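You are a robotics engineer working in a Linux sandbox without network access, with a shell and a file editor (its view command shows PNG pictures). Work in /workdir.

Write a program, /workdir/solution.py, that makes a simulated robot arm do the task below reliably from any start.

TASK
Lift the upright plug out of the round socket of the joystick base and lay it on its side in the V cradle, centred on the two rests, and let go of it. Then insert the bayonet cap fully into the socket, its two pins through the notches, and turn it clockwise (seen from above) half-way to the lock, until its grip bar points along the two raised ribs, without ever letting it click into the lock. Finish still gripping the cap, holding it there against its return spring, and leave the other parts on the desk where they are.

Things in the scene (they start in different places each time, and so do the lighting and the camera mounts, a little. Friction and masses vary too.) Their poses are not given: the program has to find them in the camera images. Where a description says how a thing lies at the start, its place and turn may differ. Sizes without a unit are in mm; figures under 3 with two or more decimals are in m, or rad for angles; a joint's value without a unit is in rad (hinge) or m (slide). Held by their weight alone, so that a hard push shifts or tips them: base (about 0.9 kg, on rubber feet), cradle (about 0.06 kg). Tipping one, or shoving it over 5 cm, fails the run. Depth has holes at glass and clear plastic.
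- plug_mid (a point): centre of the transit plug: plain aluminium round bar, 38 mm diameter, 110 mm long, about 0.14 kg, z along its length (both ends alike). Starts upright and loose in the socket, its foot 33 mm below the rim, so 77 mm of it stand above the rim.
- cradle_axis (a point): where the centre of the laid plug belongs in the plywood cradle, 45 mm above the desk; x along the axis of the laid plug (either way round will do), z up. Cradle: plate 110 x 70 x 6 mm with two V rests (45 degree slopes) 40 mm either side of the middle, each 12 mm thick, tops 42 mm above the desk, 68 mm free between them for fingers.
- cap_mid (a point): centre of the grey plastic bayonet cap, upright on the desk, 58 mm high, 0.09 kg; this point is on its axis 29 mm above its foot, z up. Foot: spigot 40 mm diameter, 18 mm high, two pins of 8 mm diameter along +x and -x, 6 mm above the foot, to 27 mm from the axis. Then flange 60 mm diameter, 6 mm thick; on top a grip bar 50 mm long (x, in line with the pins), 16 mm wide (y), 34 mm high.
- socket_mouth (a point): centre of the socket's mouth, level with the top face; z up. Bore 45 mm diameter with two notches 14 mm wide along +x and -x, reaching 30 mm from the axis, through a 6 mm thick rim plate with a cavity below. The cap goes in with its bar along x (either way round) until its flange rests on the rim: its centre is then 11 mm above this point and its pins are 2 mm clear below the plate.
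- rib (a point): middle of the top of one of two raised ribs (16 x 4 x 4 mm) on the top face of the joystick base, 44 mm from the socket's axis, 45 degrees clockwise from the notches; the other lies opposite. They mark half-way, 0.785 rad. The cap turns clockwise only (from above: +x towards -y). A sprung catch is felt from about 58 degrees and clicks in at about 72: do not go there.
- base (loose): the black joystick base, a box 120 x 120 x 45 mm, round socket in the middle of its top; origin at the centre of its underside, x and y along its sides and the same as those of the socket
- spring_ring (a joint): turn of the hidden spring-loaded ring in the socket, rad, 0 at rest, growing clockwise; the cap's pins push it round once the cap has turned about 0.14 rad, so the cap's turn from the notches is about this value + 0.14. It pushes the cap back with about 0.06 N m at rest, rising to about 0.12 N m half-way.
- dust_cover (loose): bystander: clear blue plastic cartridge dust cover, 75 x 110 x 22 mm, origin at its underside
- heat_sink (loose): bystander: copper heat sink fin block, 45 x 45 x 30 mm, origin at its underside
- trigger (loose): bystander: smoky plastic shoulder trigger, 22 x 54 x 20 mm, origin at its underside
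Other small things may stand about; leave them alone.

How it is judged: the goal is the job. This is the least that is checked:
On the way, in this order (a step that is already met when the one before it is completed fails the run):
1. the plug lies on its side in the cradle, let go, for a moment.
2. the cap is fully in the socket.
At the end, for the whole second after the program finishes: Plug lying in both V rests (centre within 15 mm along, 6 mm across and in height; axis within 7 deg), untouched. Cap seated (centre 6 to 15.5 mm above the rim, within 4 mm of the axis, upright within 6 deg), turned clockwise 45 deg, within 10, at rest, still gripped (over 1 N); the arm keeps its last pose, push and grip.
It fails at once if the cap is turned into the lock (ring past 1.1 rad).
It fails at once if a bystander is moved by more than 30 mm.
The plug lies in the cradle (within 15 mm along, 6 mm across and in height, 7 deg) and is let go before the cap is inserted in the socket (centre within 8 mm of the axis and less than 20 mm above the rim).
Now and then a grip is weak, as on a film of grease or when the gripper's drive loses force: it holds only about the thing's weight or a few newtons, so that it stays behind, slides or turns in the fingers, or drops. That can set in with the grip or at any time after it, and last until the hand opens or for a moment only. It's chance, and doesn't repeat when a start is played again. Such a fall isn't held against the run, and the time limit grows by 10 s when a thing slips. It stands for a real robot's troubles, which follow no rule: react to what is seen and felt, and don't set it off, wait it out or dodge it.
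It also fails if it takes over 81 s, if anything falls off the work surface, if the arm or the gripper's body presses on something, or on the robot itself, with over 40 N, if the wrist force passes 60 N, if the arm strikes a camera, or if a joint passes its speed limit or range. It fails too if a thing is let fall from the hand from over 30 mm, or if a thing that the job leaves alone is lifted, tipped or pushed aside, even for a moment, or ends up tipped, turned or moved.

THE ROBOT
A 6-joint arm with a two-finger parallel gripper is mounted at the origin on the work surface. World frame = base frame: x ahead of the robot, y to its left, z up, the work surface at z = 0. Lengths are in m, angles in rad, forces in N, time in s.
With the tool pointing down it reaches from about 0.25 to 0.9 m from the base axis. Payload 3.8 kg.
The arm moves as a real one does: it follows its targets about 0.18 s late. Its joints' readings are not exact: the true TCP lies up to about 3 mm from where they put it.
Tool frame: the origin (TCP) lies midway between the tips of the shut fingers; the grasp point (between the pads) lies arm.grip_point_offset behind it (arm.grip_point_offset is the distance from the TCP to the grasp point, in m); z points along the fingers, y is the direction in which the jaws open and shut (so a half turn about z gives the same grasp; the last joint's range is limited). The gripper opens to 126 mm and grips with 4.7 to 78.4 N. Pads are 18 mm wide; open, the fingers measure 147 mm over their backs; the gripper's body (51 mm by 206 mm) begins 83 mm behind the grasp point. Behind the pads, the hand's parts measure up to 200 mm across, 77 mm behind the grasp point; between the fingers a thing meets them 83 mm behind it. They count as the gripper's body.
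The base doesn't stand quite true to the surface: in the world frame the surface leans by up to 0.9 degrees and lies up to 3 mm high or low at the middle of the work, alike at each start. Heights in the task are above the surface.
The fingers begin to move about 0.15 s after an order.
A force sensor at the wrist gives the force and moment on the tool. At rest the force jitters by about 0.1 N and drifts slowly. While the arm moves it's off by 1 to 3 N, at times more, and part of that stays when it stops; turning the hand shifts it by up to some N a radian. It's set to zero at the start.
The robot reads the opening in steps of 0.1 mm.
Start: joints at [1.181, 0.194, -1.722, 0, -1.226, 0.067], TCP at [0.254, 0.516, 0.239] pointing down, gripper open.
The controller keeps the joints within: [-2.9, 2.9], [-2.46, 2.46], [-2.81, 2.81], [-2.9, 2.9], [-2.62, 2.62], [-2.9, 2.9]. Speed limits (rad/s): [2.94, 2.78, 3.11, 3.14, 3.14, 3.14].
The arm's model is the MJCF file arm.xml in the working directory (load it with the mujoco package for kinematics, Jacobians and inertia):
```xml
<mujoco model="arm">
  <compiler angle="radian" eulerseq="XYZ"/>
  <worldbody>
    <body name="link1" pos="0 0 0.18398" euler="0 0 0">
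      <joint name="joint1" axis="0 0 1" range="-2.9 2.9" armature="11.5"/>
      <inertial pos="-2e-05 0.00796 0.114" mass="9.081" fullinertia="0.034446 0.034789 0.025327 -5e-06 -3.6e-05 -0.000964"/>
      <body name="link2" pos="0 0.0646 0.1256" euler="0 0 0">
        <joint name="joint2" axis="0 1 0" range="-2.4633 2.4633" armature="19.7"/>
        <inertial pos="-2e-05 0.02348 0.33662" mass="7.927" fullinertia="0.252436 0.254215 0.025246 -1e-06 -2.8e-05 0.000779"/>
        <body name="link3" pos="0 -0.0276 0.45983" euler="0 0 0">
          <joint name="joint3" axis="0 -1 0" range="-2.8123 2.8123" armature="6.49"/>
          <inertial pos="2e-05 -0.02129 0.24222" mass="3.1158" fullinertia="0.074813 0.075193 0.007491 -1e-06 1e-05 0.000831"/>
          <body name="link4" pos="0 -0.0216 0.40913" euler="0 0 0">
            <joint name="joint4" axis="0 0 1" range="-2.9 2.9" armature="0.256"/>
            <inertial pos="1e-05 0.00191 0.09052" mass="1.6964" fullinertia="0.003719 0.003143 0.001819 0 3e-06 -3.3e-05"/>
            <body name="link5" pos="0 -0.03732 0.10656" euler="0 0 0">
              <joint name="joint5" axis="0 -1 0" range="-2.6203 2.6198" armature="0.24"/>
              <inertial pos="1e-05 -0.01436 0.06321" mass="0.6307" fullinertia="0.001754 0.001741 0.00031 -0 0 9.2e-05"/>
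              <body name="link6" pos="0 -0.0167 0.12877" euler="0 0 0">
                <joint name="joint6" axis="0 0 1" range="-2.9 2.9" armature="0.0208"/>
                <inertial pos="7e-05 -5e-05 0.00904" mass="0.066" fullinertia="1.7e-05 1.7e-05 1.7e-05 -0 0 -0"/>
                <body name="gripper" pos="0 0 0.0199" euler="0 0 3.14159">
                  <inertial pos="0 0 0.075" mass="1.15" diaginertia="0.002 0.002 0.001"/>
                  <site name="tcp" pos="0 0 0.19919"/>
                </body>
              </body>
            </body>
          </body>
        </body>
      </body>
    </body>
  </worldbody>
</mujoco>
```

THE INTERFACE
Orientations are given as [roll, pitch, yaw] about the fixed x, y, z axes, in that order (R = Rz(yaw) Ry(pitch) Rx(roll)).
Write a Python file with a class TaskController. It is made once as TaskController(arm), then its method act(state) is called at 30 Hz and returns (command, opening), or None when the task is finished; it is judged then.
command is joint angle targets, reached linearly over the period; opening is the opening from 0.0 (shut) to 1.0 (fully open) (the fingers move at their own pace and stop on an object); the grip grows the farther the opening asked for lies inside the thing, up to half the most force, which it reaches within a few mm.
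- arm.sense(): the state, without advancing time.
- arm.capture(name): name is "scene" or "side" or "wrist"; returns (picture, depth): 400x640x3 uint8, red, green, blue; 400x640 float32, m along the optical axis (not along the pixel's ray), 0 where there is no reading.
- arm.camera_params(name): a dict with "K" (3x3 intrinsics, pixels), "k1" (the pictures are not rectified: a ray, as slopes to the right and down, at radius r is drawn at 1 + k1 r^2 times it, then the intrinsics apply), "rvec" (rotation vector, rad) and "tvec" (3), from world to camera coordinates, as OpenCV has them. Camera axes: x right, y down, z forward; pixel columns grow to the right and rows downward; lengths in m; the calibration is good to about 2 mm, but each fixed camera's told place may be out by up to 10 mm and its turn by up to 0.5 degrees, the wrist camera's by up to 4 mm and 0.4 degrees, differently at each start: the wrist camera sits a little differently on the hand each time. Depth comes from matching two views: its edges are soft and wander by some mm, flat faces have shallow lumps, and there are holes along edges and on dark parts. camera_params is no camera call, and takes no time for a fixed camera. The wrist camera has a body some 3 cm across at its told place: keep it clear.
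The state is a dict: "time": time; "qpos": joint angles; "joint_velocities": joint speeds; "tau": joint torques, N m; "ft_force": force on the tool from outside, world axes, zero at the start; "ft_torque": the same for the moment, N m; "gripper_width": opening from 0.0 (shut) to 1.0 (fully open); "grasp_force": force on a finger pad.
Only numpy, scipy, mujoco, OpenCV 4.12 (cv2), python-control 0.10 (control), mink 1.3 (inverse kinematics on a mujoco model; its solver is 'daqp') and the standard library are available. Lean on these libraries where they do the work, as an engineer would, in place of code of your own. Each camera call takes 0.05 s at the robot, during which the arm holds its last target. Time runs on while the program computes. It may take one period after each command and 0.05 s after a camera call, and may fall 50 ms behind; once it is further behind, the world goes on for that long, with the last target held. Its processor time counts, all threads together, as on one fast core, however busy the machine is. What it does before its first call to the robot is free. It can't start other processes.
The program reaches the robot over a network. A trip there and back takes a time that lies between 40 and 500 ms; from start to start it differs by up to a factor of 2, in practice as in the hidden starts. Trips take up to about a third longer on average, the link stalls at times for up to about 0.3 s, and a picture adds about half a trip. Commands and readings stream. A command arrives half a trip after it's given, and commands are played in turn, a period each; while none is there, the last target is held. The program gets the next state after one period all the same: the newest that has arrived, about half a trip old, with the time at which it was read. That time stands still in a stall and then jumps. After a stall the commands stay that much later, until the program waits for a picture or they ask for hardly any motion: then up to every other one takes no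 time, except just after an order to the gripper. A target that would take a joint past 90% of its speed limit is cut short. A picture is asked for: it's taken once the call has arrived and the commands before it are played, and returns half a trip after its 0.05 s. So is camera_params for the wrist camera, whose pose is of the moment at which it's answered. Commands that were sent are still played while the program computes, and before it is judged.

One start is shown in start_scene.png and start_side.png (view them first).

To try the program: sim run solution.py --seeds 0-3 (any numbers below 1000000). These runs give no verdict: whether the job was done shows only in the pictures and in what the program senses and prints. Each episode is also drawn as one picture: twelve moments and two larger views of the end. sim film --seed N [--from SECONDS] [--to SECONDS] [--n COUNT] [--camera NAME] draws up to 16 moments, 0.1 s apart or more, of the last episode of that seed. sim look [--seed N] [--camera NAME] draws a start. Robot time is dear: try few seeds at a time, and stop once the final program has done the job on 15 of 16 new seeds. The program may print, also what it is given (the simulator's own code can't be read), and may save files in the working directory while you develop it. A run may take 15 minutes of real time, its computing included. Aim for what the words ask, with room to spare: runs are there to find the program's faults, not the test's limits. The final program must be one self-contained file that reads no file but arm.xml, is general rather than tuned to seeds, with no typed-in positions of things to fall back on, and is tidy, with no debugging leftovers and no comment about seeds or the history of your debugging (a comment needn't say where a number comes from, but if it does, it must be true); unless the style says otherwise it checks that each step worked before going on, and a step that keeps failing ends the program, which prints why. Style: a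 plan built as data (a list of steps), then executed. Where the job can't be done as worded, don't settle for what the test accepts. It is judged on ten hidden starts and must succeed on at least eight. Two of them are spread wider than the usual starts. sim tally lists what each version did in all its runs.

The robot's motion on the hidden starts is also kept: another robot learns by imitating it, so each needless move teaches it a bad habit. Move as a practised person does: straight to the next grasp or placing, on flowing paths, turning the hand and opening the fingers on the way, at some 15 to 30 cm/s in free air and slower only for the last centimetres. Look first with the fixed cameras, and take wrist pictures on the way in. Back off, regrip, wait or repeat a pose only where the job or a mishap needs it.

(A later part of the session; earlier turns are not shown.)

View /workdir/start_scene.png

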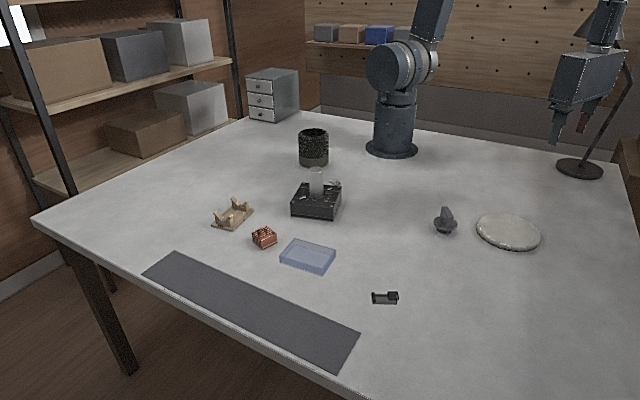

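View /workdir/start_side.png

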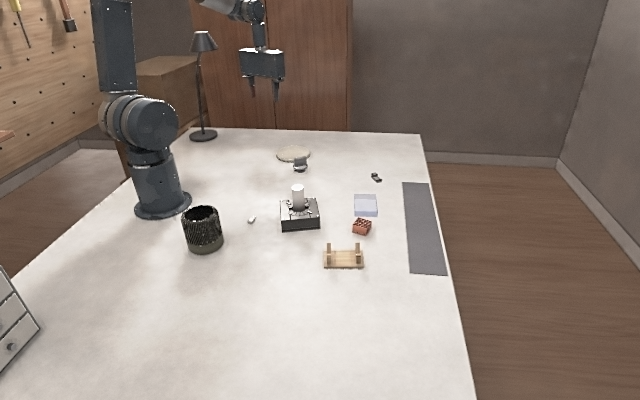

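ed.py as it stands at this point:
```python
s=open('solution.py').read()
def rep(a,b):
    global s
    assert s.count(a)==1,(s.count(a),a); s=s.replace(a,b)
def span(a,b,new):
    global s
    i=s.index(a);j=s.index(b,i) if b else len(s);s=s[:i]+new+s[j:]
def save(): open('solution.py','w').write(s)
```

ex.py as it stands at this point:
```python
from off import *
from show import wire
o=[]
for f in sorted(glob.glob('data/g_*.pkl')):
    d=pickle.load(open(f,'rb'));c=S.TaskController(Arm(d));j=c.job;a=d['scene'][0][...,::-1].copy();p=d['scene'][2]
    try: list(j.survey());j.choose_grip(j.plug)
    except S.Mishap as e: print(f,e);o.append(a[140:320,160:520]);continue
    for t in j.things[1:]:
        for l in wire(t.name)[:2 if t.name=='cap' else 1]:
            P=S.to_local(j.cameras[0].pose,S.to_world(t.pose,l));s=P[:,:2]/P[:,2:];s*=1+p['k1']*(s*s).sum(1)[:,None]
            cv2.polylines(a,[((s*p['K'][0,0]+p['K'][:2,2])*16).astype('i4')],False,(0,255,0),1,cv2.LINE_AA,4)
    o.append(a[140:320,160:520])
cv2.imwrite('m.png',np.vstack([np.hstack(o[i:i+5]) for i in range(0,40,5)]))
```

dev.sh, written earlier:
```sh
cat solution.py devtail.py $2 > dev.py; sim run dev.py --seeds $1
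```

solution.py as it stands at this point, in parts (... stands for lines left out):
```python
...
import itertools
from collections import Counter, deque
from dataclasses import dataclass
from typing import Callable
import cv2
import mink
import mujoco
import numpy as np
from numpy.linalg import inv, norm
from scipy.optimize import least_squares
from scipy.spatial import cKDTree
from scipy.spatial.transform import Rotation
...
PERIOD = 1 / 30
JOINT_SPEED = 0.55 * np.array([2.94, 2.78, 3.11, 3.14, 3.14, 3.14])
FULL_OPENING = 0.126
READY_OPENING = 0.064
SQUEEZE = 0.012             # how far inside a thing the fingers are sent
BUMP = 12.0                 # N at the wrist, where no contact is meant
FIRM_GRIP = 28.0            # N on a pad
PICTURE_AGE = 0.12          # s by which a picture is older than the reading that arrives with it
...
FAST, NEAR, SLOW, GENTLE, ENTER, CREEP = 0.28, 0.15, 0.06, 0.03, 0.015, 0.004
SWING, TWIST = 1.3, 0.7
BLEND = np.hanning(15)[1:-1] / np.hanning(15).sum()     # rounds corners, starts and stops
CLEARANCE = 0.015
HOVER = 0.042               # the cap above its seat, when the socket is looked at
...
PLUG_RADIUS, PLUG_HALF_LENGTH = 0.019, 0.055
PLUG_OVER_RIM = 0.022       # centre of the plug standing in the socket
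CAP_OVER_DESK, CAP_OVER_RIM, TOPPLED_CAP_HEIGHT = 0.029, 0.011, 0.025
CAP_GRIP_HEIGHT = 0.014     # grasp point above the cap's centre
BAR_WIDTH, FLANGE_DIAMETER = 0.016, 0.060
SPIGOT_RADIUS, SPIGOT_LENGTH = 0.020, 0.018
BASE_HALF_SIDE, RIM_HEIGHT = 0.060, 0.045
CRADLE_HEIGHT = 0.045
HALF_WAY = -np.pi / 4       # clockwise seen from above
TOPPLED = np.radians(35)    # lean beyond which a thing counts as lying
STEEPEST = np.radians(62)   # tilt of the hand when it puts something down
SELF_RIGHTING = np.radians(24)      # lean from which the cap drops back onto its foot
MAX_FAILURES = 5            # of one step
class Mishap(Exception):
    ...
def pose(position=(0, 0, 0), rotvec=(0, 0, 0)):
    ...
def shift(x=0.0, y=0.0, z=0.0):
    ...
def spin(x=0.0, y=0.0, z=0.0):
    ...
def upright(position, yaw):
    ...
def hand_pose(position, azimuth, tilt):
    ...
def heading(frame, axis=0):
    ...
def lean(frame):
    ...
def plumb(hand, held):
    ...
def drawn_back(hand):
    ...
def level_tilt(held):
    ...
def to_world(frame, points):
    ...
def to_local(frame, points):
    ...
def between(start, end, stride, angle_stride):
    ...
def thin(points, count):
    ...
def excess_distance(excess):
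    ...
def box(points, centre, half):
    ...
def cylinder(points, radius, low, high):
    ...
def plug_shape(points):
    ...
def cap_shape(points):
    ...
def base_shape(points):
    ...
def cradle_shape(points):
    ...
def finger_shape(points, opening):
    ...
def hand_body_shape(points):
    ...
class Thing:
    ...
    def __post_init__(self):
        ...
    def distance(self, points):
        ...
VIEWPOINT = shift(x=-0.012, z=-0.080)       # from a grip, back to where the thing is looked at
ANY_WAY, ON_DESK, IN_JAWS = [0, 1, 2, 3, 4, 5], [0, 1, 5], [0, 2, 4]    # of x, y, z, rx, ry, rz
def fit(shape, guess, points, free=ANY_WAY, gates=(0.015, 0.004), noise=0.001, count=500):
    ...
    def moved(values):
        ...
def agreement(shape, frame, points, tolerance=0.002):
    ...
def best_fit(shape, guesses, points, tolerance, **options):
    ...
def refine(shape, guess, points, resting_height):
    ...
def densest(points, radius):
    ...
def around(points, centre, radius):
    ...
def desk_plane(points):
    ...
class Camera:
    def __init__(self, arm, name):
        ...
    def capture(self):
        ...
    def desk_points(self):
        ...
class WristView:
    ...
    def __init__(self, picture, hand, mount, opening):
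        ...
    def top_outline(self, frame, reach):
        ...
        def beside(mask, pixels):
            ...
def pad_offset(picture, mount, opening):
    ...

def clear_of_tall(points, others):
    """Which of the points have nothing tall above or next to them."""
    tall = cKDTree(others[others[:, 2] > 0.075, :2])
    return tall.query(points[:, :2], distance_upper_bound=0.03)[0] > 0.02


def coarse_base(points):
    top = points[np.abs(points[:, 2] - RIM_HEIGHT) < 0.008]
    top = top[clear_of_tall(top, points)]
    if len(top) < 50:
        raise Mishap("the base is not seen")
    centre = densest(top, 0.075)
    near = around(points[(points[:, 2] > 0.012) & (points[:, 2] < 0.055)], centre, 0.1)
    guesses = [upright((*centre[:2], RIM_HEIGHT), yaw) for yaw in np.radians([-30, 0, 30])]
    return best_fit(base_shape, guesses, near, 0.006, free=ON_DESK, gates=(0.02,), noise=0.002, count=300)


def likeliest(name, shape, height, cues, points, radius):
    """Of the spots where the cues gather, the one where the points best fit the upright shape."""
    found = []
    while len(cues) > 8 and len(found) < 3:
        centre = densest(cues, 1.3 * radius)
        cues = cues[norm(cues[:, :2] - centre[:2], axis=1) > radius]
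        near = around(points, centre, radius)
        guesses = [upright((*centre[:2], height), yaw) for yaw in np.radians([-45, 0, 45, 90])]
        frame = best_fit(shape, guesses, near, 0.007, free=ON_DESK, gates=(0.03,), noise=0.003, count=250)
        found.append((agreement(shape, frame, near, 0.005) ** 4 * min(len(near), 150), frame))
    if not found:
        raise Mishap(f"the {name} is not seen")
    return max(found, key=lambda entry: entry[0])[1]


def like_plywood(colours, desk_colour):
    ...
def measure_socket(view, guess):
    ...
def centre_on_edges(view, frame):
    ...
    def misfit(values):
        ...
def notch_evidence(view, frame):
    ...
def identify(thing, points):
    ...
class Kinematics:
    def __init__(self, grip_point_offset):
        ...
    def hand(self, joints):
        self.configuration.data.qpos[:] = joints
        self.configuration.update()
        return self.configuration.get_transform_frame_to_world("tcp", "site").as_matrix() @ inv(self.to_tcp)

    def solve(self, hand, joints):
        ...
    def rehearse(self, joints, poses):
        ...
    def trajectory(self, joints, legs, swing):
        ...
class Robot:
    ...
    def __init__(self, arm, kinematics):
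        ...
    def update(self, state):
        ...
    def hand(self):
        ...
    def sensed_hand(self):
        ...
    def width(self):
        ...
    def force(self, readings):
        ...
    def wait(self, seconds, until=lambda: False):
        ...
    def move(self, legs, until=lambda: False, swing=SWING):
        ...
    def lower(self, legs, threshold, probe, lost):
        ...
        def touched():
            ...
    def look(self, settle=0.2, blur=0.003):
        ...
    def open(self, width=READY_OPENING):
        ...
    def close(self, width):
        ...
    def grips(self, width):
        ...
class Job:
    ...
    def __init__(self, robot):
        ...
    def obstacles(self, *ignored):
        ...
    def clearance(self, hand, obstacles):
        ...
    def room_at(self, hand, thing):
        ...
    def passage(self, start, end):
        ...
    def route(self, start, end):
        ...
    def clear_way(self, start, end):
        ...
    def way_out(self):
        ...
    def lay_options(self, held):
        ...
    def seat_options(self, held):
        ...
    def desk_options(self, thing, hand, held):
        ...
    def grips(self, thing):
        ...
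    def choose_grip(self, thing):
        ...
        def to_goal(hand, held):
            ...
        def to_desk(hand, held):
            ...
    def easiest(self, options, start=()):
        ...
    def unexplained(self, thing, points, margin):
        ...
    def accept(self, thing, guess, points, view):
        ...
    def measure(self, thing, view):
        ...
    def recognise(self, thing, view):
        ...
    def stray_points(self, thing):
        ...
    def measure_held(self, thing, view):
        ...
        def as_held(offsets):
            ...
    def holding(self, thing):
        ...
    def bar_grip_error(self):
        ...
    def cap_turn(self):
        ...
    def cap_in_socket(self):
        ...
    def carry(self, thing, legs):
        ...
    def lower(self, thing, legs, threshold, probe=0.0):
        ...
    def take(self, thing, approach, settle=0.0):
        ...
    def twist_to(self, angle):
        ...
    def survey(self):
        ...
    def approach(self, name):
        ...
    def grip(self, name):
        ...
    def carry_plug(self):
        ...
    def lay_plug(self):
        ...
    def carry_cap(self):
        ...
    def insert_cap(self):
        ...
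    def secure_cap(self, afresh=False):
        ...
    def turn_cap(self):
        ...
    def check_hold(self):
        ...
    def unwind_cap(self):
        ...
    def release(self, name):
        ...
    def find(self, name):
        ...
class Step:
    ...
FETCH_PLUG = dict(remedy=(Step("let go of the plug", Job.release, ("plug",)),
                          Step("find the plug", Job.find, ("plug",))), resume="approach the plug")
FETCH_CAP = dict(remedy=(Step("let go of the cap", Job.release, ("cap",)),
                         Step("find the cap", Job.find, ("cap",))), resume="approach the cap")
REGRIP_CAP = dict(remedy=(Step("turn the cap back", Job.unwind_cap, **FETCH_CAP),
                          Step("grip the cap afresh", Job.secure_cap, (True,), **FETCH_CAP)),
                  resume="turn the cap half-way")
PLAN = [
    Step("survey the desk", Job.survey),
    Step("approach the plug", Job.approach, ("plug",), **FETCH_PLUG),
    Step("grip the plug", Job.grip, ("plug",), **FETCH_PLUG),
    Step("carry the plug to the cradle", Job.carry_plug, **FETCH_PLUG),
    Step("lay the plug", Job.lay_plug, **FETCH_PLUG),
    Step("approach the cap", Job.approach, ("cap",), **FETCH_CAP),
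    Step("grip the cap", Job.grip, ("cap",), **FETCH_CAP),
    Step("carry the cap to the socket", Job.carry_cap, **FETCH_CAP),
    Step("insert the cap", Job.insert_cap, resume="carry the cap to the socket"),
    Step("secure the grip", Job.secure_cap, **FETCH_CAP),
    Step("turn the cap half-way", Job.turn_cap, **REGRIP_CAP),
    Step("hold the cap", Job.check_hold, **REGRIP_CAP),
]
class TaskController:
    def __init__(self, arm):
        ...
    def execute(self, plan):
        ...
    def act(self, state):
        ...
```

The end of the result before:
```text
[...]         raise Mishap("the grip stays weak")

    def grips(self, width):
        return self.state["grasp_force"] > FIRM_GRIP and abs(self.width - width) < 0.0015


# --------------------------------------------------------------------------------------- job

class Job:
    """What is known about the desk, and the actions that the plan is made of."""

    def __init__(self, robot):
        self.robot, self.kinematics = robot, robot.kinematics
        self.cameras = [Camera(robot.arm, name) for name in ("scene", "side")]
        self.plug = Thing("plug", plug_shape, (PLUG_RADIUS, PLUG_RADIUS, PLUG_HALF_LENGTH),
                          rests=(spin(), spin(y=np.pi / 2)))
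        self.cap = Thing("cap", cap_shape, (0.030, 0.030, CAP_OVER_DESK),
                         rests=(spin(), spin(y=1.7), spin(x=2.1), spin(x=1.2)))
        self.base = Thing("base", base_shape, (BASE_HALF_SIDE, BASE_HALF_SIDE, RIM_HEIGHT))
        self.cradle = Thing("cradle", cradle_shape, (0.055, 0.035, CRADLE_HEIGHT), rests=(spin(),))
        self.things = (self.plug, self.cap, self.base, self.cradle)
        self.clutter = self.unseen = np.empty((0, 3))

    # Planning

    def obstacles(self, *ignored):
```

```bash
cd /workdir; python - <<'E'
from ed import *
span("def coarse_base","def likeliest",'''def coarse_base(points):
    """The widest face at the rim's height, fitted together with the plug that stands in it."""
    def shape(local):
        return np.minimum(base_shape(local), plug_shape(local - (0, 0, PLUG_OVER_RIM)))

    top = points[np.abs(points[:, 2] - RIM_HEIGHT) < 0.008]
    top = top[clear_of_tall(top, points)]
    plug = around(points[points[:, 2] > 0.075], densest(top, 0.09), 0.085) if len(top) > 30 else []
    if len(plug) < 10:
        raise Mishap("the base with its plug is not seen")
    centre = densest(plug, 0.03)
    near = around(points[points[:, 2] > 0.012], centre, 0.095)
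    guesses = [upright((*centre[:2], RIM_HEIGHT), yaw) for yaw in np.radians([-30, 0, 30])]
    return best_fit(shape, guesses, near, 0.006, free=ON_DESK, gates=(0.03, 0.01), noise=0.002, count=300)


''')
save()
E
python ex.py
```

View /workdir/m.png

```bash
cd /workdir; sed -n '/    # Sensing/,$p' solution.py; awk 'length>120' solution.py; python -m pyflakes solution.py 2>&1 | head
```

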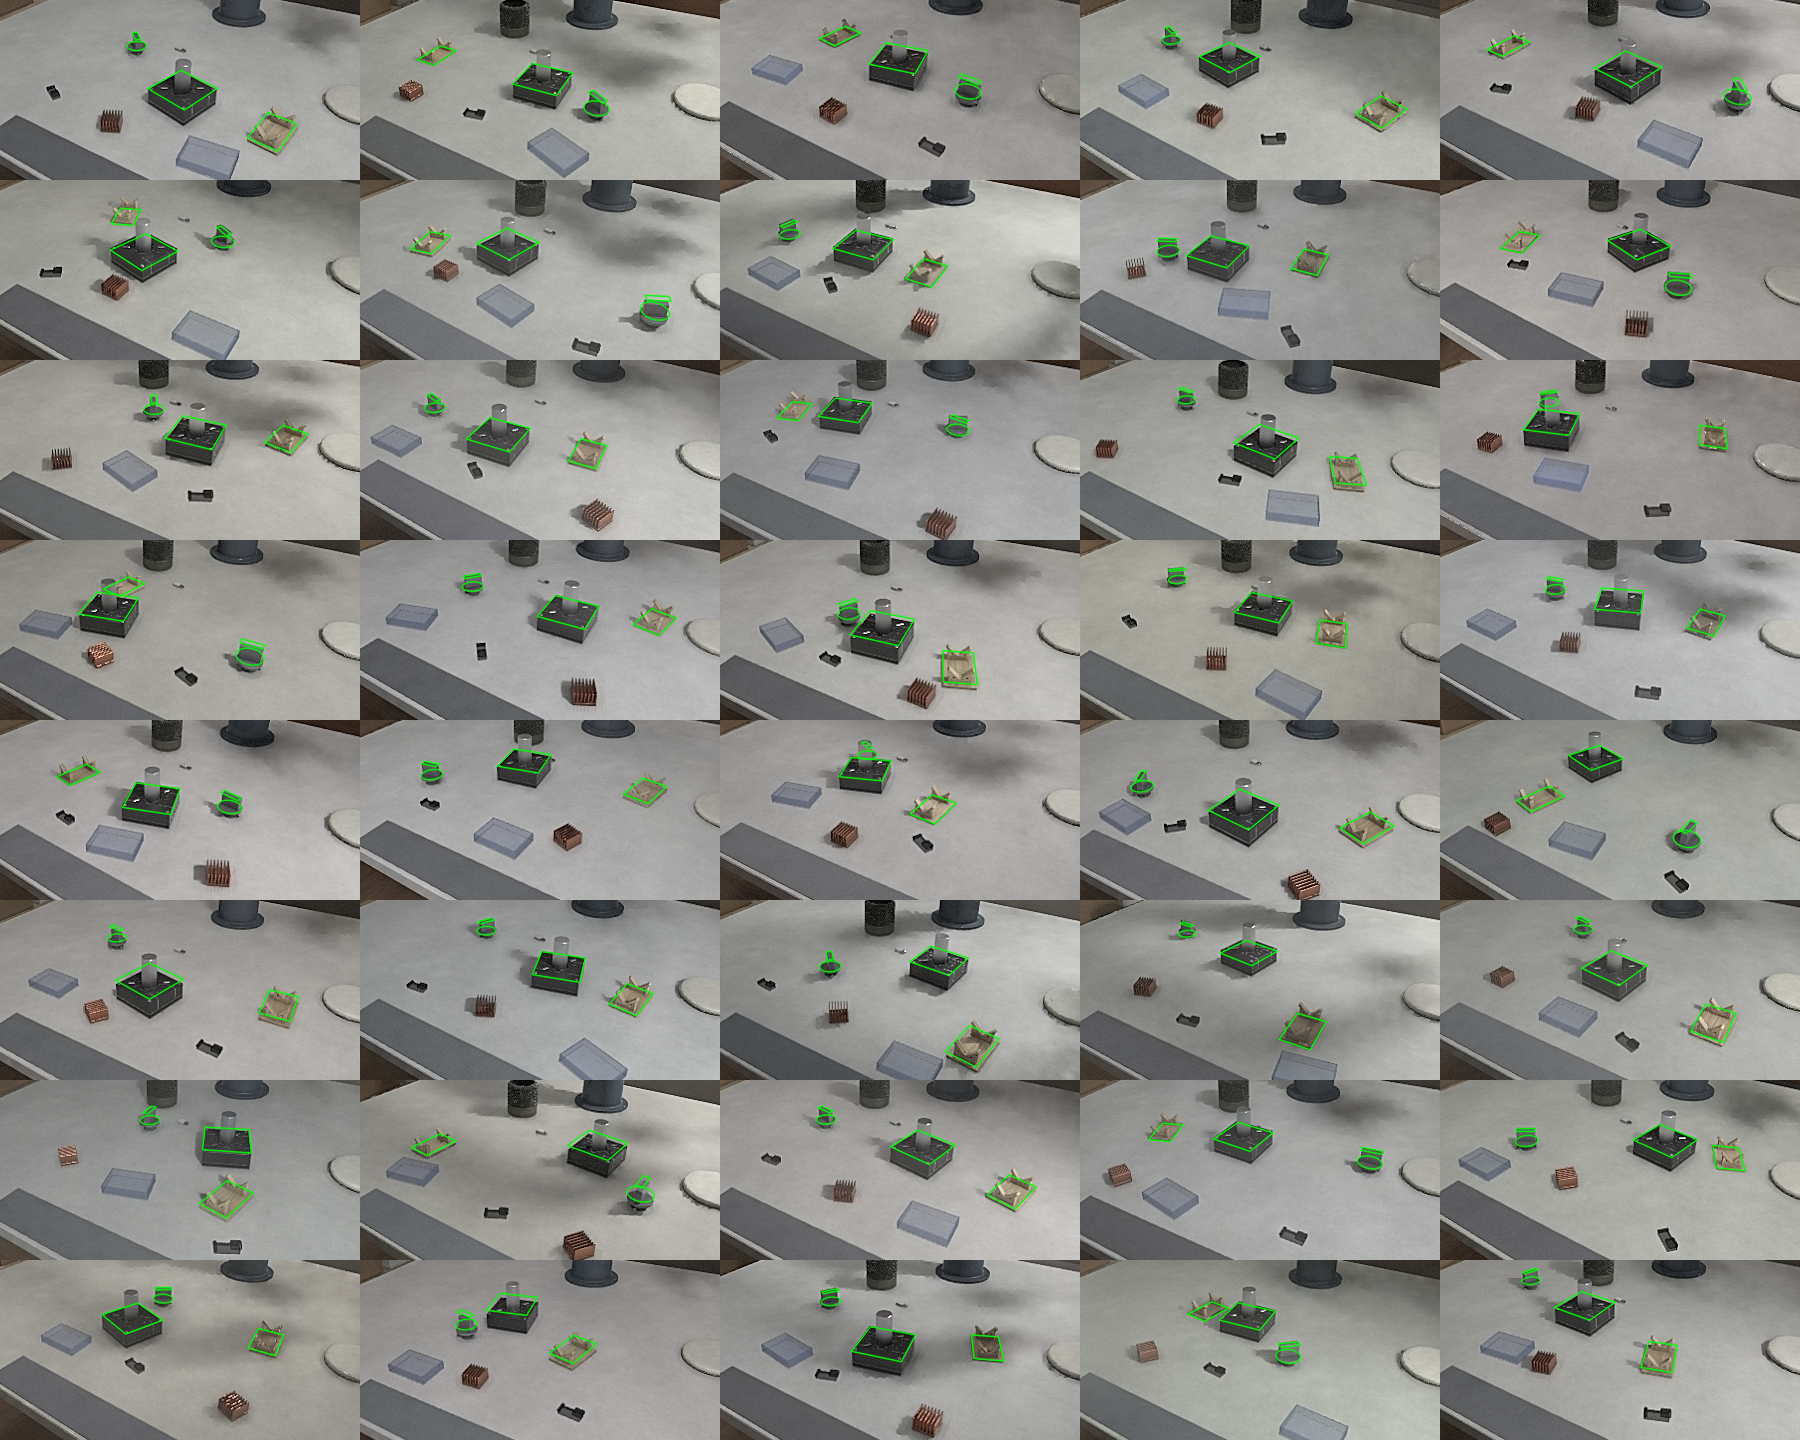

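```text
    # Sensing

    def unexplained(self, thing, points, margin):
        """The points that belong to nothing but, perhaps, the given thing."""
        for other in self.things:
            if other is not thing:
                points = points[other.distance(points) > margin]
        return points[cKDTree(self.clutter).query(points, distance_upper_bound=0.02)[0] > 0.018]

    def accept(self, thing, guess, points, view):
        """Fit the thing and record its pose if the points bear it out. The plug's z is made to point up."""
        frame = refine(thing.shape, guess, points, view.desk(guess[:3, 3]) + thing.size[2])
        if len(points) < 60 or agreement(thing.shape, frame, points) < 0.8:
            return False
        thing.pose = frame @ spin(x=np.pi) if thing is self.plug and frame[2, 2] < 0 else frame
        return True

    def measure(self, thing, view):
        """Correct the pose of a thing that is about where it is expected. False if it isn't there."""
        points = self.unexplained(thing, view.points[thing.distance(view.points) < 0.025], 0.008)
        return self.accept(thing, thing.pose, points, view)

    def recognise(self, thing, view):
        """Search the whole of a wrist picture for a thing. False if it isn't there."""
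        points = self.unexplained(thing, around(view.points, view.hand[:3, 3], 0.25), 0.008)
        points = points[finger_shape(to_local(view.hand, points), self.robot.width) > 0.01]
        if len(points) < 200:
            return False
        points = around(points, densest(points, norm(thing.size)), norm(thing.size) + 0.015)
        return self.accept(thing, identify(thing, points), points, view)

    def stray_points(self, thing):
        """What the fixed cameras see of a thing that has got away."""
        points = np.vstack([camera.desk_points()[0] for camera in self.cameras])
        points = self.unexplained(thing, points[(points[:, 2] > 0.015) & (points[:, 2] < 0.125)], 0.014)
        in_hand = to_local(self.robot.sensed_hand, points)
        points = points[np.minimum(hand_body_shape(in_hand), finger_shape(in_hand, self.robot.width)) > 0.02]
        if len(points) < 25:
            raise Mishap(f"the {thing.name} is nowhere to be seen")
        return around(points, densest(points, 0.05), 0.07)

    def measure_held(self, thing, view):
        """Correct the pose in the hand of a thing that may have slid or turned between the pads."""
        points = to_local(view.hand, view.points)
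        points = points[(norm(points, axis=1) < 2 * thing.size[2]) & (np.abs(points[:, 1]) < thing.size[1] + 0.002)]
        for other in (self.base, self.cradle):
            points = points[other.distance(to_world(view.hand, points)) > 0.012]
        if len(points) < 60 or not self.holding(thing):
            raise Mishap(f"the {thing.name} is not in the hand")

        def as_held(offsets):
            return thing.shape(to_local(thing.held, offsets))

        slip = fit(as_held, np.eye(4), points, IN_JAWS, gates=(0.03, 0.004))
        if agreement(as_held, slip, points) < 0.9:
            guesses = [spin(y=angle) @ shift(*thing.held[:3, 2] * -slide)
                       for angle in np.radians([-90, -45, 0, 45]) for slide in (-0.015, 0.008, 0.025)]
            slip = best_fit(as_held, [slip] + guesses, points, 0.004, free=IN_JAWS, gates=(0.05, 0.005), count=200)
        if agreement(as_held, slip, points) < 0.7:
            raise Mishap(f"the {thing.name} is askew in the hand")
        thing.held = slip @ thing.held
        thing.pose = view.hand @ thing.held

    def holding(self, thing):
        return thing.held is not None and self.robot.width > thing.width - 0.005

    def bar_grip_error(self):
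        """How far the hand is from the proper grip on the cap's bar: distance and angle."""
        hand = inv(self.cap.held)
        return norm(hand[:3, 3] - (0, 0, CAP_GRIP_HEIGHT)), np.pi - lean(hand)

    def cap_turn(self):
        """Turn of the cap's bar from the notches."""
        return (heading(inv(self.base.pose) @ self.cap.pose) + np.pi / 2) % np.pi - np.pi / 2

    def cap_in_socket(self):
        """Whether the cap's recorded pose is fully in the socket."""
        frame = inv(self.base.pose) @ self.cap.pose
        return norm(frame[:2, 3]) < 0.005 and abs(frame[2, 3] - CAP_OVER_RIM) < 0.0025 and lean(frame) < 0.08

    # Moves

    def carry(self, thing, legs):
        if (yield from self.robot.move(legs, lambda: not self.holding(thing))):
            raise Mishap(f"the {thing.name} slipped out of the fingers")

    def lower(self, thing, legs, threshold, probe=0.0):
        felt = yield from self.robot.lower(legs, threshold, probe, lambda: not self.holding(thing))
        if not self.holding(thing):
            yield from self.robot.move([(shift(z=0.025) @ self.robot.hand, NEAR)])
            raise Mishap(f"the {thing.name} slipped out of the fingers")
        thing.pose = self.robot.hand @ thing.held
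        return felt

    def take(self, thing, approach, settle=0.0):
        """Go to the grip that the hand is lined up for, by the given (distance, speed) legs, and close."""
        robot = self.robot
        hands, thing.width = self.grips(thing)
        planned = robot.hand @ inv(VIEWPOINT)
        hands = sorted((hand for hand in hands if hand[:3, 2] @ planned[:3, 2] > np.cos(np.radians(20))),
                       key=lambda hand: norm(hand - planned))
        hand = next((hand for hand in hands if self.room_at(hand, thing)), None)
        if hand is None:
            raise Mishap(f"the {thing.name} can't be gripped as planned")
        unloaded = robot.force(8)
        if (yield from robot.move([(hand @ shift(z=-distance), speed) for distance, speed in approach],
                                  lambda: norm(robot.force(2) - unloaded) > BUMP)):
            yield from robot.move([(robot.sensed_hand @ shift(z=-0.02), NEAR)])
            raise Mishap("the fingers met something")
        yield from robot.wait(settle)
        yield from robot.close(thing.width)
        thing.held = held = inv(hand) @ thing.pose
        if thing.width != FLANGE_DIAMETER:
            # The closing pads centre the plug or the bar, and square it up.
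            thing.held = pose(held[:3, 3] * (1, 0, 1), (0, np.arctan2(held[0, 2], held[2, 2]), 0))

    def twist_to(self, angle):
        """Turn the seated cap about its own axis, to the given angle from the notches."""
        cap = self.cap
        cap.pose = self.robot.hand @ cap.held
        remaining = angle - self.cap_turn()
        axis = shift(*cap.pose[:3, 3])
        legs = [(axis @ spin(z=remaining * share) @ inv(axis) @ self.robot.hand, SLOW) for share in (0.25, 0.5, 0.75, 1)]
        yield from self.robot.move(legs, swing=TWIST)
        cap.pose = self.robot.hand @ cap.held

    # Steps

    def survey(self):
        """Find everything roughly with the fixed cameras, which the base brings into line."""
        clouds = [camera.desk_points() for camera in self.cameras]
        bases = [coarse_base(points) for points, _ in clouds]
        middle = np.mean([frame[:3, 3] for frame in bases], axis=0)
        if norm(bases[0][:3, 3] - middle) > 0.025:
            raise Mishap("the fixed cameras disagree about the base")
        for camera, (points, _), frame in zip(self.cameras, clouds, bases):
            points += middle - frame[:3, 3]
            camera.pose = shift(*middle - frame[:3, 3]) @ camera.pose
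        self.base.pose = upright(middle, heading(bases[0]))
        self.plug.pose = upright(middle + (0, 0, PLUG_OVER_RIM), 0)
        points = np.vstack([points for points, _ in clouds])
        wood = np.hstack([like_plywood(colours, np.median(colours[::20], axis=0)) for _, colours in clouds])
        keep = wood | (points[:, 2] > 0.012)
        points, wood = points[keep], wood[keep]
        rest = (self.base.distance(points) > 0.015) & (self.plug.distance(points) > 0.02)
        low = rest & clear_of_tall(points, points[rest])
        self.cradle.pose = likeliest("cradle", cradle_shape, CRADLE_HEIGHT,
                                     points[low & wood & (points[:, 2] > 0.014)], points[low], 0.08)
        rest &= (self.cradle.distance(points) > 0.02) & (points[:, 2] > 0.012)
        self.cap.pose = likeliest("cap", cap_shape, CAP_OVER_DESK,
                                  points[low & rest & (points[:, 2] > 0.04)], points[low & rest], 0.045)
        raised = points[rest]
        cells, counts = np.unique(np.round(raised[self.cap.distance(raised) > 0.02] / 0.012), axis=0,
                                  return_counts=True)
        self.clutter = cells[counts > 1] * 0.012
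        self.unseen = np.vstack([camera.holes for camera in self.cameras])
        yield

    def approach(self, name):
        """Go to just short of a grip on the thing, and measure the thing from there."""
        thing, robot = getattr(self, name), self.robot
        start, legs = self.way_out()
        viewpoint = self.choose_grip(thing) @ VIEWPOINT
        viewpoint = viewpoint @ shift(y=np.clip(0.1 * (inv(viewpoint) @ start)[1, 3], -0.02, 0.02))
        robot.opening = max(READY_OPENING, self.grips(thing)[1] + 0.025)
        yield from robot.move(legs + self.route(start, viewpoint))
        view = yield from robot.look()
        if norm((thing.pose - self.base.pose)[:2, 3]) < 0.02:
            self.base.pose = measure_socket(view, self.base.pose)
        if not self.measure(thing, view):
            raise Mishap(f"the {name} is not where it was expected")
        if norm((thing.pose - self.cradle.pose)[:3, 3]) < 0.07:
            self.measure(self.cradle, view)

    def grip(self, name):
        """Reach in and close; warily if the thing has fallen over, perhaps against something."""
        thing = getattr(self, name)
        speeds = (NEAR, NEAR, SLOW) if lean(thing.pose) < np.radians(10) else (NEAR, GENTLE, ENTER)
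        yield from self.take(thing, zip((0.048, 0.012, 0), speeds))

    def carry_plug(self):
        """Draw the plug out, turn it level on the way, and look at it and the cradle together."""
        robot, plug = self.robot, self.plug
        start = robot.hand
        lifted = shift(z=0.09) @ start
        lay, _ = self.easiest(self.lay_options(plug.held), [lifted])
        across = self.cradle.pose[:3, 1]
        viewpoint = shift(*across * np.copysign(0.065, across @ (start - lay)[:3, 3]) + (0, 0, 0.075)) @ lay
        yield from self.carry(plug, [(shift(z=0.03) @ start, NEAR), (lifted, FAST)] + self.route(lifted, viewpoint))
        view = yield from robot.look()
        self.measure_held(plug, view)
        if not (self.measure(self.cradle, view) or self.recognise(self.cradle, view)):
            raise Mishap("the cradle is not where it was expected")
        self.cradle.pose = upright(self.cradle.pose[:3, 3], heading(self.cradle.pose))

    def lay_plug(self):
        robot, plug = self.robot, self.plug
        lay, _ = self.easiest(self.lay_options(plug.held))
        yield from self.lower(plug, [(shift(z=0.038) @ lay, NEAR), (shift(z=0.012) @ lay, NEAR),
                                     (shift(z=0.001) @ lay, GENTLE)], threshold=5.0)
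        if (robot.hand - lay)[2, 3] > 0.015:
            raise Mishap("the plug met something above the rests")
        plug.held = None
        yield from robot.open()
        view = yield from robot.look(settle=0)
        if not self.measure(plug, view):
            raise Mishap("the plug is not in the cradle")
        laid = inv(self.cradle.pose) @ plug.pose
        if np.any(np.abs(laid[:3, 3]) > (0.009, 0.005, 0.004)) or abs(laid[0, 2]) < np.cos(np.radians(5)):
            raise Mishap("the plug does not lie centred in both rests")

    def carry_cap(self):
        """Bring the cap over the socket, and look at both together."""
        robot, cap = self.robot, self.cap
        if not self.holding(cap):
            raise Mishap("the cap is not in the hand")
        if self.cap_in_socket():
            return
        if cap.width != BAR_WIDTH:
            raise Mishap("the cap has to be stood up first")
        start = shift(z=np.clip(0.095 - cap.pose[2, 3], 0.015, 0.055)) @ robot.hand
        legs = [(start, NEAR)]
        for _ in range(2):
            seat, _ = self.easiest(self.seat_options(cap.held))
            yield from self.carry(cap, legs + self.route(start, shift(z=HOVER) @ seat))
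            view = yield from robot.look(settle=0.3, blur=0.0015)
            self.measure_held(cap, view)
            self.base.pose = centre_on_edges(view, measure_socket(view, self.base.pose))
            # The camera's errors cancel only if the hand is turned now as it will be in the socket.
            if abs(self.cap_turn()) < np.radians(15):
                break
            start, legs = robot.hand, []
        if self.bar_grip_error()[1] > np.radians(30):
            raise Mishap("the cap has swung round in the fingers")

    def insert_cap(self):
        robot, cap = self.robot, self.cap
        if self.cap_in_socket():
            return
        seat, _ = self.easiest(self.seat_options(cap.held))
        # A joint that reverses sticks for a moment and puts the hand out sideways. The quick first
        # drop sets every joint going downwards, and the slow stretch to the mouth lets them catch up.
        descent = [(HOVER - 0.005, SLOW), (SPIGOT_LENGTH + 0.005, 1.5 * SLOW), (SPIGOT_LENGTH, 2 * CREEP),
                   (SPIGOT_LENGTH - 0.003, ENTER), (0, GENTLE)]
        felt = yield from self.lower(cap, [(shift(z=height) @ seat, speed) for height, speed in descent],
                                     threshold=3.0, probe=0.003)
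        if not (felt and self.cap_in_socket()):
            self.measure_held(cap, (yield from robot.look()))
            if not self.cap_in_socket():
                raise Mishap("the cap did not go fully in")

    def secure_cap(self, afresh=False):
        """Grip the seated cap afresh if the grip has weakened or shifted, and press it home again."""
        robot, cap = self.robot, self.cap
        distance, angle = self.bar_grip_error()
        shifted = distance > 0.006 or angle > np.radians(5)
        if robot.grips(BAR_WIDTH) and not (afresh or shifted):
            return
        yield from robot.open(0.04)
        if shifted:
            yield from self.take(cap, [(0, SLOW)], settle=0.3)
        else:
            yield from robot.close(BAR_WIDTH)
        yield from self.lower(cap, [], threshold=2.0, probe=0.003)

    def turn_cap(self):
        """Turn the cap to the ribs, and on a little if the base is seen to have turned with it."""
        for _ in range(2):
            yield from self.twist_to(HALF_WAY)
            view = yield from self.robot.look()
            if not self.robot.grips(BAR_WIDTH):
                raise Mishap("the grip gave way to the spring")
            self.measure_held(self.cap, view)
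            self.base.pose = centre_on_edges(view, fit(base_shape, self.base.pose, view.points))
            error = abs(self.cap_turn() - HALF_WAY)
            if not self.cap_in_socket():
                raise Mishap("the cap has risen from its seat")
            if error < np.radians(4):
                return
            if error > np.radians(15):
                break
        raise Mishap("the bar does not point along the ribs")

    def check_hold(self):
        yield from self.robot.wait(0.15)
        if not self.robot.grips(BAR_WIDTH):
            raise Mishap("the grip gave way to the spring")

    # Remedies

    def unwind_cap(self):
        """Let the spring down gently."""
        yield from self.twist_to(np.radians(-4))

    def release(self, name):
        """Empty the hand, resting what it still holds on the desk unless that is in the socket."""
        thing, robot = getattr(self, name), self.robot
        if self.holding(thing) and not (thing is self.cap and self.cap_in_socket()):
            hand = robot.hand
            lifted = shift(z=max(0.1 - hand[2, 3], 0.0)) @ hand
            above, end = self.easiest(self.desk_options(thing, hand, thing.held), [lifted])
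            yield from self.carry(thing, [(lifted, NEAR)] + self.route(lifted, above))
            yield from self.lower(thing, [(shift(z=0.03) @ end, NEAR), (shift(z=0.012) @ end, SLOW),
                                          (shift(z=0.005) @ end, GENTLE)], threshold=3.0, probe=0.012)
        thing.held = None
        yield from robot.open(max(READY_OPENING, robot.width + 0.025))

    def find(self, name):
        """Find a thing that has got away, and see that it has come to rest."""
        thing, robot = getattr(self, name), self.robot
        expected = thing.pose
        if not self.recognise(thing, (yield from robot.look())):
            points = self.stray_points(thing)
            if agreement(thing.shape, expected, points, 0.012) > 0.8:
                return
            start, legs = self.way_out()
            spot = points.mean(axis=0) * (1, 1, 0) + (0, 0, 0.15)
            viewpoint, = self.easiest([[hand_pose(spot, yaw, 0)] for yaw in np.arange(6) * np.pi / 3])
            thing.pose = upright(points.mean(axis=0), 0)
            yield from robot.move(legs + self.route(start, viewpoint))
            if not self.recognise(thing, (yield from robot.look())):
                raise Mishap(f"the {name} is not made out")
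        while norm((thing.pose - expected)[:3, 3]) > 0.003:
            expected = thing.pose
            view = yield from robot.look()
            if not (self.measure(thing, view) or self.recognise(thing, view)):
                raise Mishap(f"the {name} has rolled out of sight")
            self.measure(self.cradle, view)


# -------------------------------------------------------------------------------------- plan

@dataclass(frozen=True)
class Step:
    name: str
    action: Callable
    arguments: tuple = ()
    remedy: tuple = ()          # steps to take after a mishap
    resume: str = ""            # where the plan then goes on; by default at this step


FETCH_PLUG = dict(remedy=(Step("let go of the plug", Job.release, ("plug",)),
                          Step("find the plug", Job.find, ("plug",))), resume="approach the plug")
FETCH_CAP = dict(remedy=(Step("let go of the cap", Job.release, ("cap",)),
                         Step("find the cap", Job.find, ("cap",))), resume="approach the cap")
REGRIP_CAP = dict(remedy=(Step("turn the cap back", Job.unwind_cap, **FETCH_CAP),
                          Step("grip the cap afresh", Job.secure_cap, (True,), **FETCH_CAP)),
                  resume="turn the cap half-way")

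PLAN = [
    Step("survey the desk", Job.survey),
    Step("approach the plug", Job.approach, ("plug",), **FETCH_PLUG),
    Step("grip the plug", Job.grip, ("plug",), **FETCH_PLUG),
    Step("carry the plug to the cradle", Job.carry_plug, **FETCH_PLUG),
    Step("lay the plug", Job.lay_plug, **FETCH_PLUG),
    Step("approach the cap", Job.approach, ("cap",), **FETCH_CAP),
    Step("grip the cap", Job.grip, ("cap",), **FETCH_CAP),
    Step("carry the cap to the socket", Job.carry_cap, **FETCH_CAP),
    Step("insert the cap", Job.insert_cap, resume="carry the cap to the socket"),
    Step("secure the grip", Job.secure_cap, **FETCH_CAP),
    Step("turn the cap half-way", Job.turn_cap, **REGRIP_CAP),
    Step("hold the cap", Job.check_hold, **REGRIP_CAP),
]


class TaskController:
    def __init__(self, arm):
        self.robot = Robot(arm, Kinematics(arm.grip_point_offset))
        self.job = Job(self.robot)
        self.program = self.execute(PLAN)

    def execute(self, plan):
        names, queue, failures = [step.name for step in plan], list(plan), Counter()
        while queue:
            step = queue[0]
            try:
                yield from step.action(self.job, *step.arguments)
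            except Mishap as mishap:
                print(f"{self.robot.state['time']:5.1f} s  could not {step.name}: {mishap}")
                failures[step.name] += 1
                if failures[step.name] == MAX_FAILURES:
                    print(f"giving up: failed {MAX_FAILURES} times to {step.name}")
                    return
                queue = [*step.remedy, *(plan[names.index(step.resume):] if step.resume else queue)]
            else:
                print(f"{self.robot.state['time']:5.1f} s  done: {step.name}")
                queue.pop(0)
        print("the job is done")

    def act(self, state):
        self.robot.update(state)
        try:
            next(self.program)
        except StopIteration:
            return None
        return self.robot.joints, float(np.clip(self.robot.opening / FULL_OPENING, 0, 1))
        legs = [(axis @ spin(z=remaining * share) @ inv(axis) @ self.robot.hand, SLOW) for share in (0.25, 0.5, 0.75, 1)]
```

```bash
cd /workdir; python - <<'E'
from ed import *
rep("        return thing.held is not None and self.robot.width > thing.width - 0.005\n",
"        return thing.held is not None and self.robot.opening < thing.width < self.robot.width + 0.005\n")
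rep('''        hands = sorted((hand for hand in hands if hand[:3, 2] @ planned[:3, 2] > np.cos(np.radians(20))),
                       key=lambda hand: norm(hand - planned))
        hand = next((hand for hand in hands if self.room_at(hand, thing)), None)
''','''        lined_up = [hand for hand in sorted(hands, key=lambda hand: norm(hand - planned))
                    if hand[:3, 2] @ planned[:3, 2] > np.cos(np.radians(20)) and hand[:3, 0] @ planned[:3, 0] > 0.5]
        hand = next((hand for hand in lined_up if self.room_at(hand, thing)), None)
''')
rep('''        legs = [(axis @ spin(z=remaining * share) @ inv(axis) @ self.robot.hand, SLOW) for share in (0.25, 0.5, 0.75, 1)]
''','''        legs = [(axis @ spin(z=remaining * share) @ inv(axis) @ self.robot.hand, SLOW)
                for share in (0.25, 0.5, 0.75, 1)]
''')
rep("+ (0, 0, 0.075)) @ lay","+ (0, 0, 0.09)) @ lay")
rep('''        self.configuration.data.qpos[:] = joints
        self.configuration.update()
''','''        self.configuration.update(np.asarray(joints, float))
''')
rep('''    def lay_plug(self):
''','''    def lay_plug(self):
        """Lower the plug into the rests, let go, and see that it lies there."""
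''')
rep('''    def insert_cap(self):
''','''    def insert_cap(self):
        """Lower the cap through the notches until its flange is felt on the rim."""
''')
rep('''    def check_hold(self):
''','''    def check_hold(self):
        """See that the grip holds out against the spring."""
''')
save()
import numpy as np, solution as S
print(S.cKDTree(np.empty((0,3))).query(np.zeros((2,3)),distance_upper_bound=.02)[0], S.refine(S.cap_shape,np.eye(4),np.empty((0,3)),0.)[2,3])
E
mk(){ sed "s/_orig=Job.*/_orig=Job.$2/; s/        if .*<=_n.*/        if $3<=_n['k']<$3+$4: return r[0],$5\/126/" f_stay.py > $1; }
mk f_slide.py carry_plug 1 13 41; mk f_cslide.py carry_cap 1 8 19
for x in "21 f_slide.py" "22 f_cslide.py"; do sh dev.sh $x | grep -v "socket d\|edges d\|drawn\|printed"; done; OMP_NUM_THREADS=1 python wide.py 100 1.0 | tail -4
```

```text
[inf inf] 0.0
seed 21: ran (40.68 s, 1.38 s of it while the program computed)
  peaks (forces smoothed over 0.04 s; joint_speed as a share of its limit): {'wrist_N': 13.34, 'joint_speed': 0.55}
      0.8 s  done: survey the desk
         seen True plug [ 0.563 -0.015  0.066] d [ 5.3  7.1 -1.3] r[ 0.1  0.1 -0. ] 
      4.2 s  done: approach the plug
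      5.8 s  done: grip the plug
         held plug d [ -1.3   0.  -42.7] r[0.  3.2 0. ]
         seen True cradle [0.522 0.279 0.042] d [ 0.3 10.2 -3.2] r[ 0.2 -0.1  1.7] 
      8.7 s  done: carry the plug to the cradle
      8.7 s  could not lay the plug: the hand can't get there from how it is now
     15.0 s  done: let go of the plug
         recognise False [564.3 146.2  53.4] r[-0.  0. 72.] lean 0
     15.5 s  done: find the plug
         seen True plug [0.567 0.145 0.053] d [-0.2 -3.  -0.1] r[-0.2  0.2 -0. ] 
     21.2 s  done: approach the plug
     22.8 s  done: grip the plug
         held plug d [-0.5  0.  -1. ] r[ 0.  -0.2  0. ]
         seen True cradle [0.523 0.278 0.042] d [ 1.2 -0.7  0.2] r[-0.5 -0.  -1. ] 
     25.9 s  done: carry the plug to the cradle
         seen True plug [0.524 0.278 0.041] d [-1.6 -0.2  1.1] r[0.9 0.2 0. ] in cradle [ 1.1  0.2 -0.6]
     28.1 s  done: lay the plug
         seen True cap [ 0.445 -0.156  0.03 ] d [1.4 9.4 1. ] r[-0.6 -0.4  0.6] 
     31.0 s  done: approach the cap
     32.7 s  done: grip the cap
         held cap d [0.8 0.  0. ] r[ 0.  -0.2  0. ]
     34.7 s  done: carry the cap to the socket
     37.0 s  done: insert the cap
     37.0 s  done: secure the grip
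         held cap d [-0.2  0.   0. ] r[0.  0.2 0. ]
     39.1 s  done: turn the cap half-way
     39.2 s  done: hold the cap
    the job is done
    end turn -44.3 [ 0.   0.2 11.3] r[ -0.1  -0.6 135.7] Fz 12.2 log 26420
1 run
seed 22: ran (26.41 s, 0.53 s of it while the program computed)
  peaks (forces smoothed over 0.04 s; joint_speed as a share of its limit): {'wrist_N': 17.43, 'joint_speed': 0.55}
      0.7 s  done: survey the desk
         seen True plug [ 0.489 -0.128  0.064] d [ 7.2 -5.5 -3.4] r[-0.5  1.4 -0. ] 
      3.9 s  done: approach the plug
      5.7 s  done: grip the plug
         held plug d [-0.   0.   0.1] r[ 0.  -0.3  0. ]
         seen True cradle [ 0.457 -0.292  0.045] d [ 4.6 -5.1  0.2] r[-0.  -0.1  0.6] 
      8.8 s  done: carry the plug to the cradle
         seen True plug [ 0.457 -0.292  0.046] d [-0.6 -0.2  0.1] r[-0.3  0.1 -0. ] in cradle [0.1 0.2 0.4]
     10.9 s  done: lay the plug
         seen True cap [0.488 0.217 0.024] d [ 2.2 -4.6 -5. ] r[-0.4  0.2 -2.7] 
     13.9 s  done: approach the cap
     15.6 s  done: grip the cap
         held cap d [-5.3  0.  -7.7] r[0.  0.6 0. ]
     18.1 s  done: carry the cap to the socket
     20.4 s  done: insert the cap
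     22.9 s  done: secure the grip
         held cap d [-1.1  0.  -0.1] r[ 0.  -0.4  0. ]
     24.9 s  done: turn the cap half-way
     25.0 s  done: hold the cap
    the job is done
    end turn -44.1 [ 1.5 -0.7 11.6] r[  0.3  -0.8 135.9] Fz 10.7 log 27577
1 run
0 [18.43   19.3    21.0667] [0.021  0.0211 0.0297 0.0297 0.0297]
```

```bash
cd /workdir; python - <<'E'
from ed import *
rep('''        if not self.recognise(thing, (yield from robot.look())):
            points = self.stray''','''        view = yield from robot.look()
        if not (self.measure(thing, view) or self.recognise(thing, view)):
            points = self.stray''')
save()
E
sim run solution.py --seeds 1000-1015 > final.txt; grep -v "done:\|printed" final.txt | sed 's/peaks.*{//'
```

```text
seed 1000: ran (23.12 s, 0.5 s of it while the program computed)
  'wrist_N': 7.58, 'joint_speed': 0.49}
    the job is done
seed 1001: ran (28.93 s, 0.46 s of it while the program computed)
  'wrist_N': 41.56, 'joint_speed': 0.48}
     22.2 s  could not insert the cap: the cap did not go fully in
    the job is done
seed 1002: ran (22.67 s, 0.54 s of it while the program computed)
  'wrist_N': 5.64, 'joint_speed': 0.47}
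    the job is done
seed 1003: ran (24.19 s, 0.57 s of it while the program computed)
  'wrist_N': 7.2, 'joint_speed': 0.48}
    the job is done
seed 1004: ran (27.58 s, 0.62 s of it while the program computed)
  'wrist_N': 27.97, 'joint_speed': 0.55}
    the job is done
seed 1005: ran (24.38 s, 0.64 s of it while the program computed)
  'wrist_N': 9.27, 'joint_speed': 0.46}
    the job is done
seed 1006: ran (25.06 s, 0.59 s of it while the program computed)
  'wrist_N': 14.62, 'joint_speed': 0.49}
    the job is done
seed 1007: ran (23.82 s, 0.73 s of it while the program computed)
  'wrist_N': 14.34, 'joint_speed': 0.54}
    the job is done
seed 1008: ran (23.32 s, 0.49 s of it while the program computed)
  'wrist_N': 7.58, 'joint_speed': 0.52}
    the job is done
seed 1009: ran (23.17 s, 0.68 s of it while the program computed)
  'wrist_N': 6.16, 'joint_speed': 0.47}
    the job is done
seed 1010: ran (22.67 s, 0.6 s of it while the program computed)
  'wrist_N': 9.55, 'joint_speed': 0.54}
    the job is done
seed 1011: ran (24.68 s, 0.65 s of it while the program computed)
  'wrist_N': 9.27, 'joint_speed': 0.48}
    the job is done
seed 1012: ran (23.96 s, 0.6 s of it while the program computed)
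  'wrist_N': 6.53, 'joint_speed': 0.45}
    the job is done
seed 1013: ran (24.45 s, 0.57 s of it while the program computed)
  'wrist_N': 9.99, 'joint_speed': 0.55}
    the job is done
seed 1014: ran (23.86 s, 0.57 s of it while the program computed)
  'wrist_N': 9.92, 'joint_speed': 0.46}
    the job is done
seed 1015: ran (22.5 s, 0.51 s of it while the program computed)
  'wrist_N': 9.5, 'joint_speed': 0.46}
    the job is done
seed 1000 drawn, picture: /workdir/pics/film_121_1000.png
seed 1001 drawn, picture: /workdir/pics/film_121_1001.png
seed 1002 drawn, picture: /workdir/pics/film_121_1002.png
seed 1003 drawn, picture: /workdir/pics/film_121_1003.png
seed 1004 drawn, picture: /workdir/pics/film_121_1004.png
seed 1005 drawn, picture: /workdir/pics/film_121_1005.png
seed 1006 drawn, picture: /workdir/pics/film_121_1006.png
seed 1007 drawn, picture: /workdir/pics/film_121_1007.png
seed 1008 drawn, picture: /workdir/pics/film_121_1008.png
seed 1009 drawn, picture: /workdir/pics/film_121_1009.png
seed 1010 drawn, picture: /workdir/pics/film_121_1010.png
seed 1011 drawn, picture: /workdir/pics/film_121_1011.png
seed 1012 drawn, picture: /workdir/pics/film_121_1012.png
seed 1013 drawn, picture: /workdir/pics/film_121_1013.png
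seed 1014 drawn, picture: /workdir/pics/film_121_1014.png
seed 1015 drawn, picture: /workdir/pics/film_121_1015.png
16 run
```

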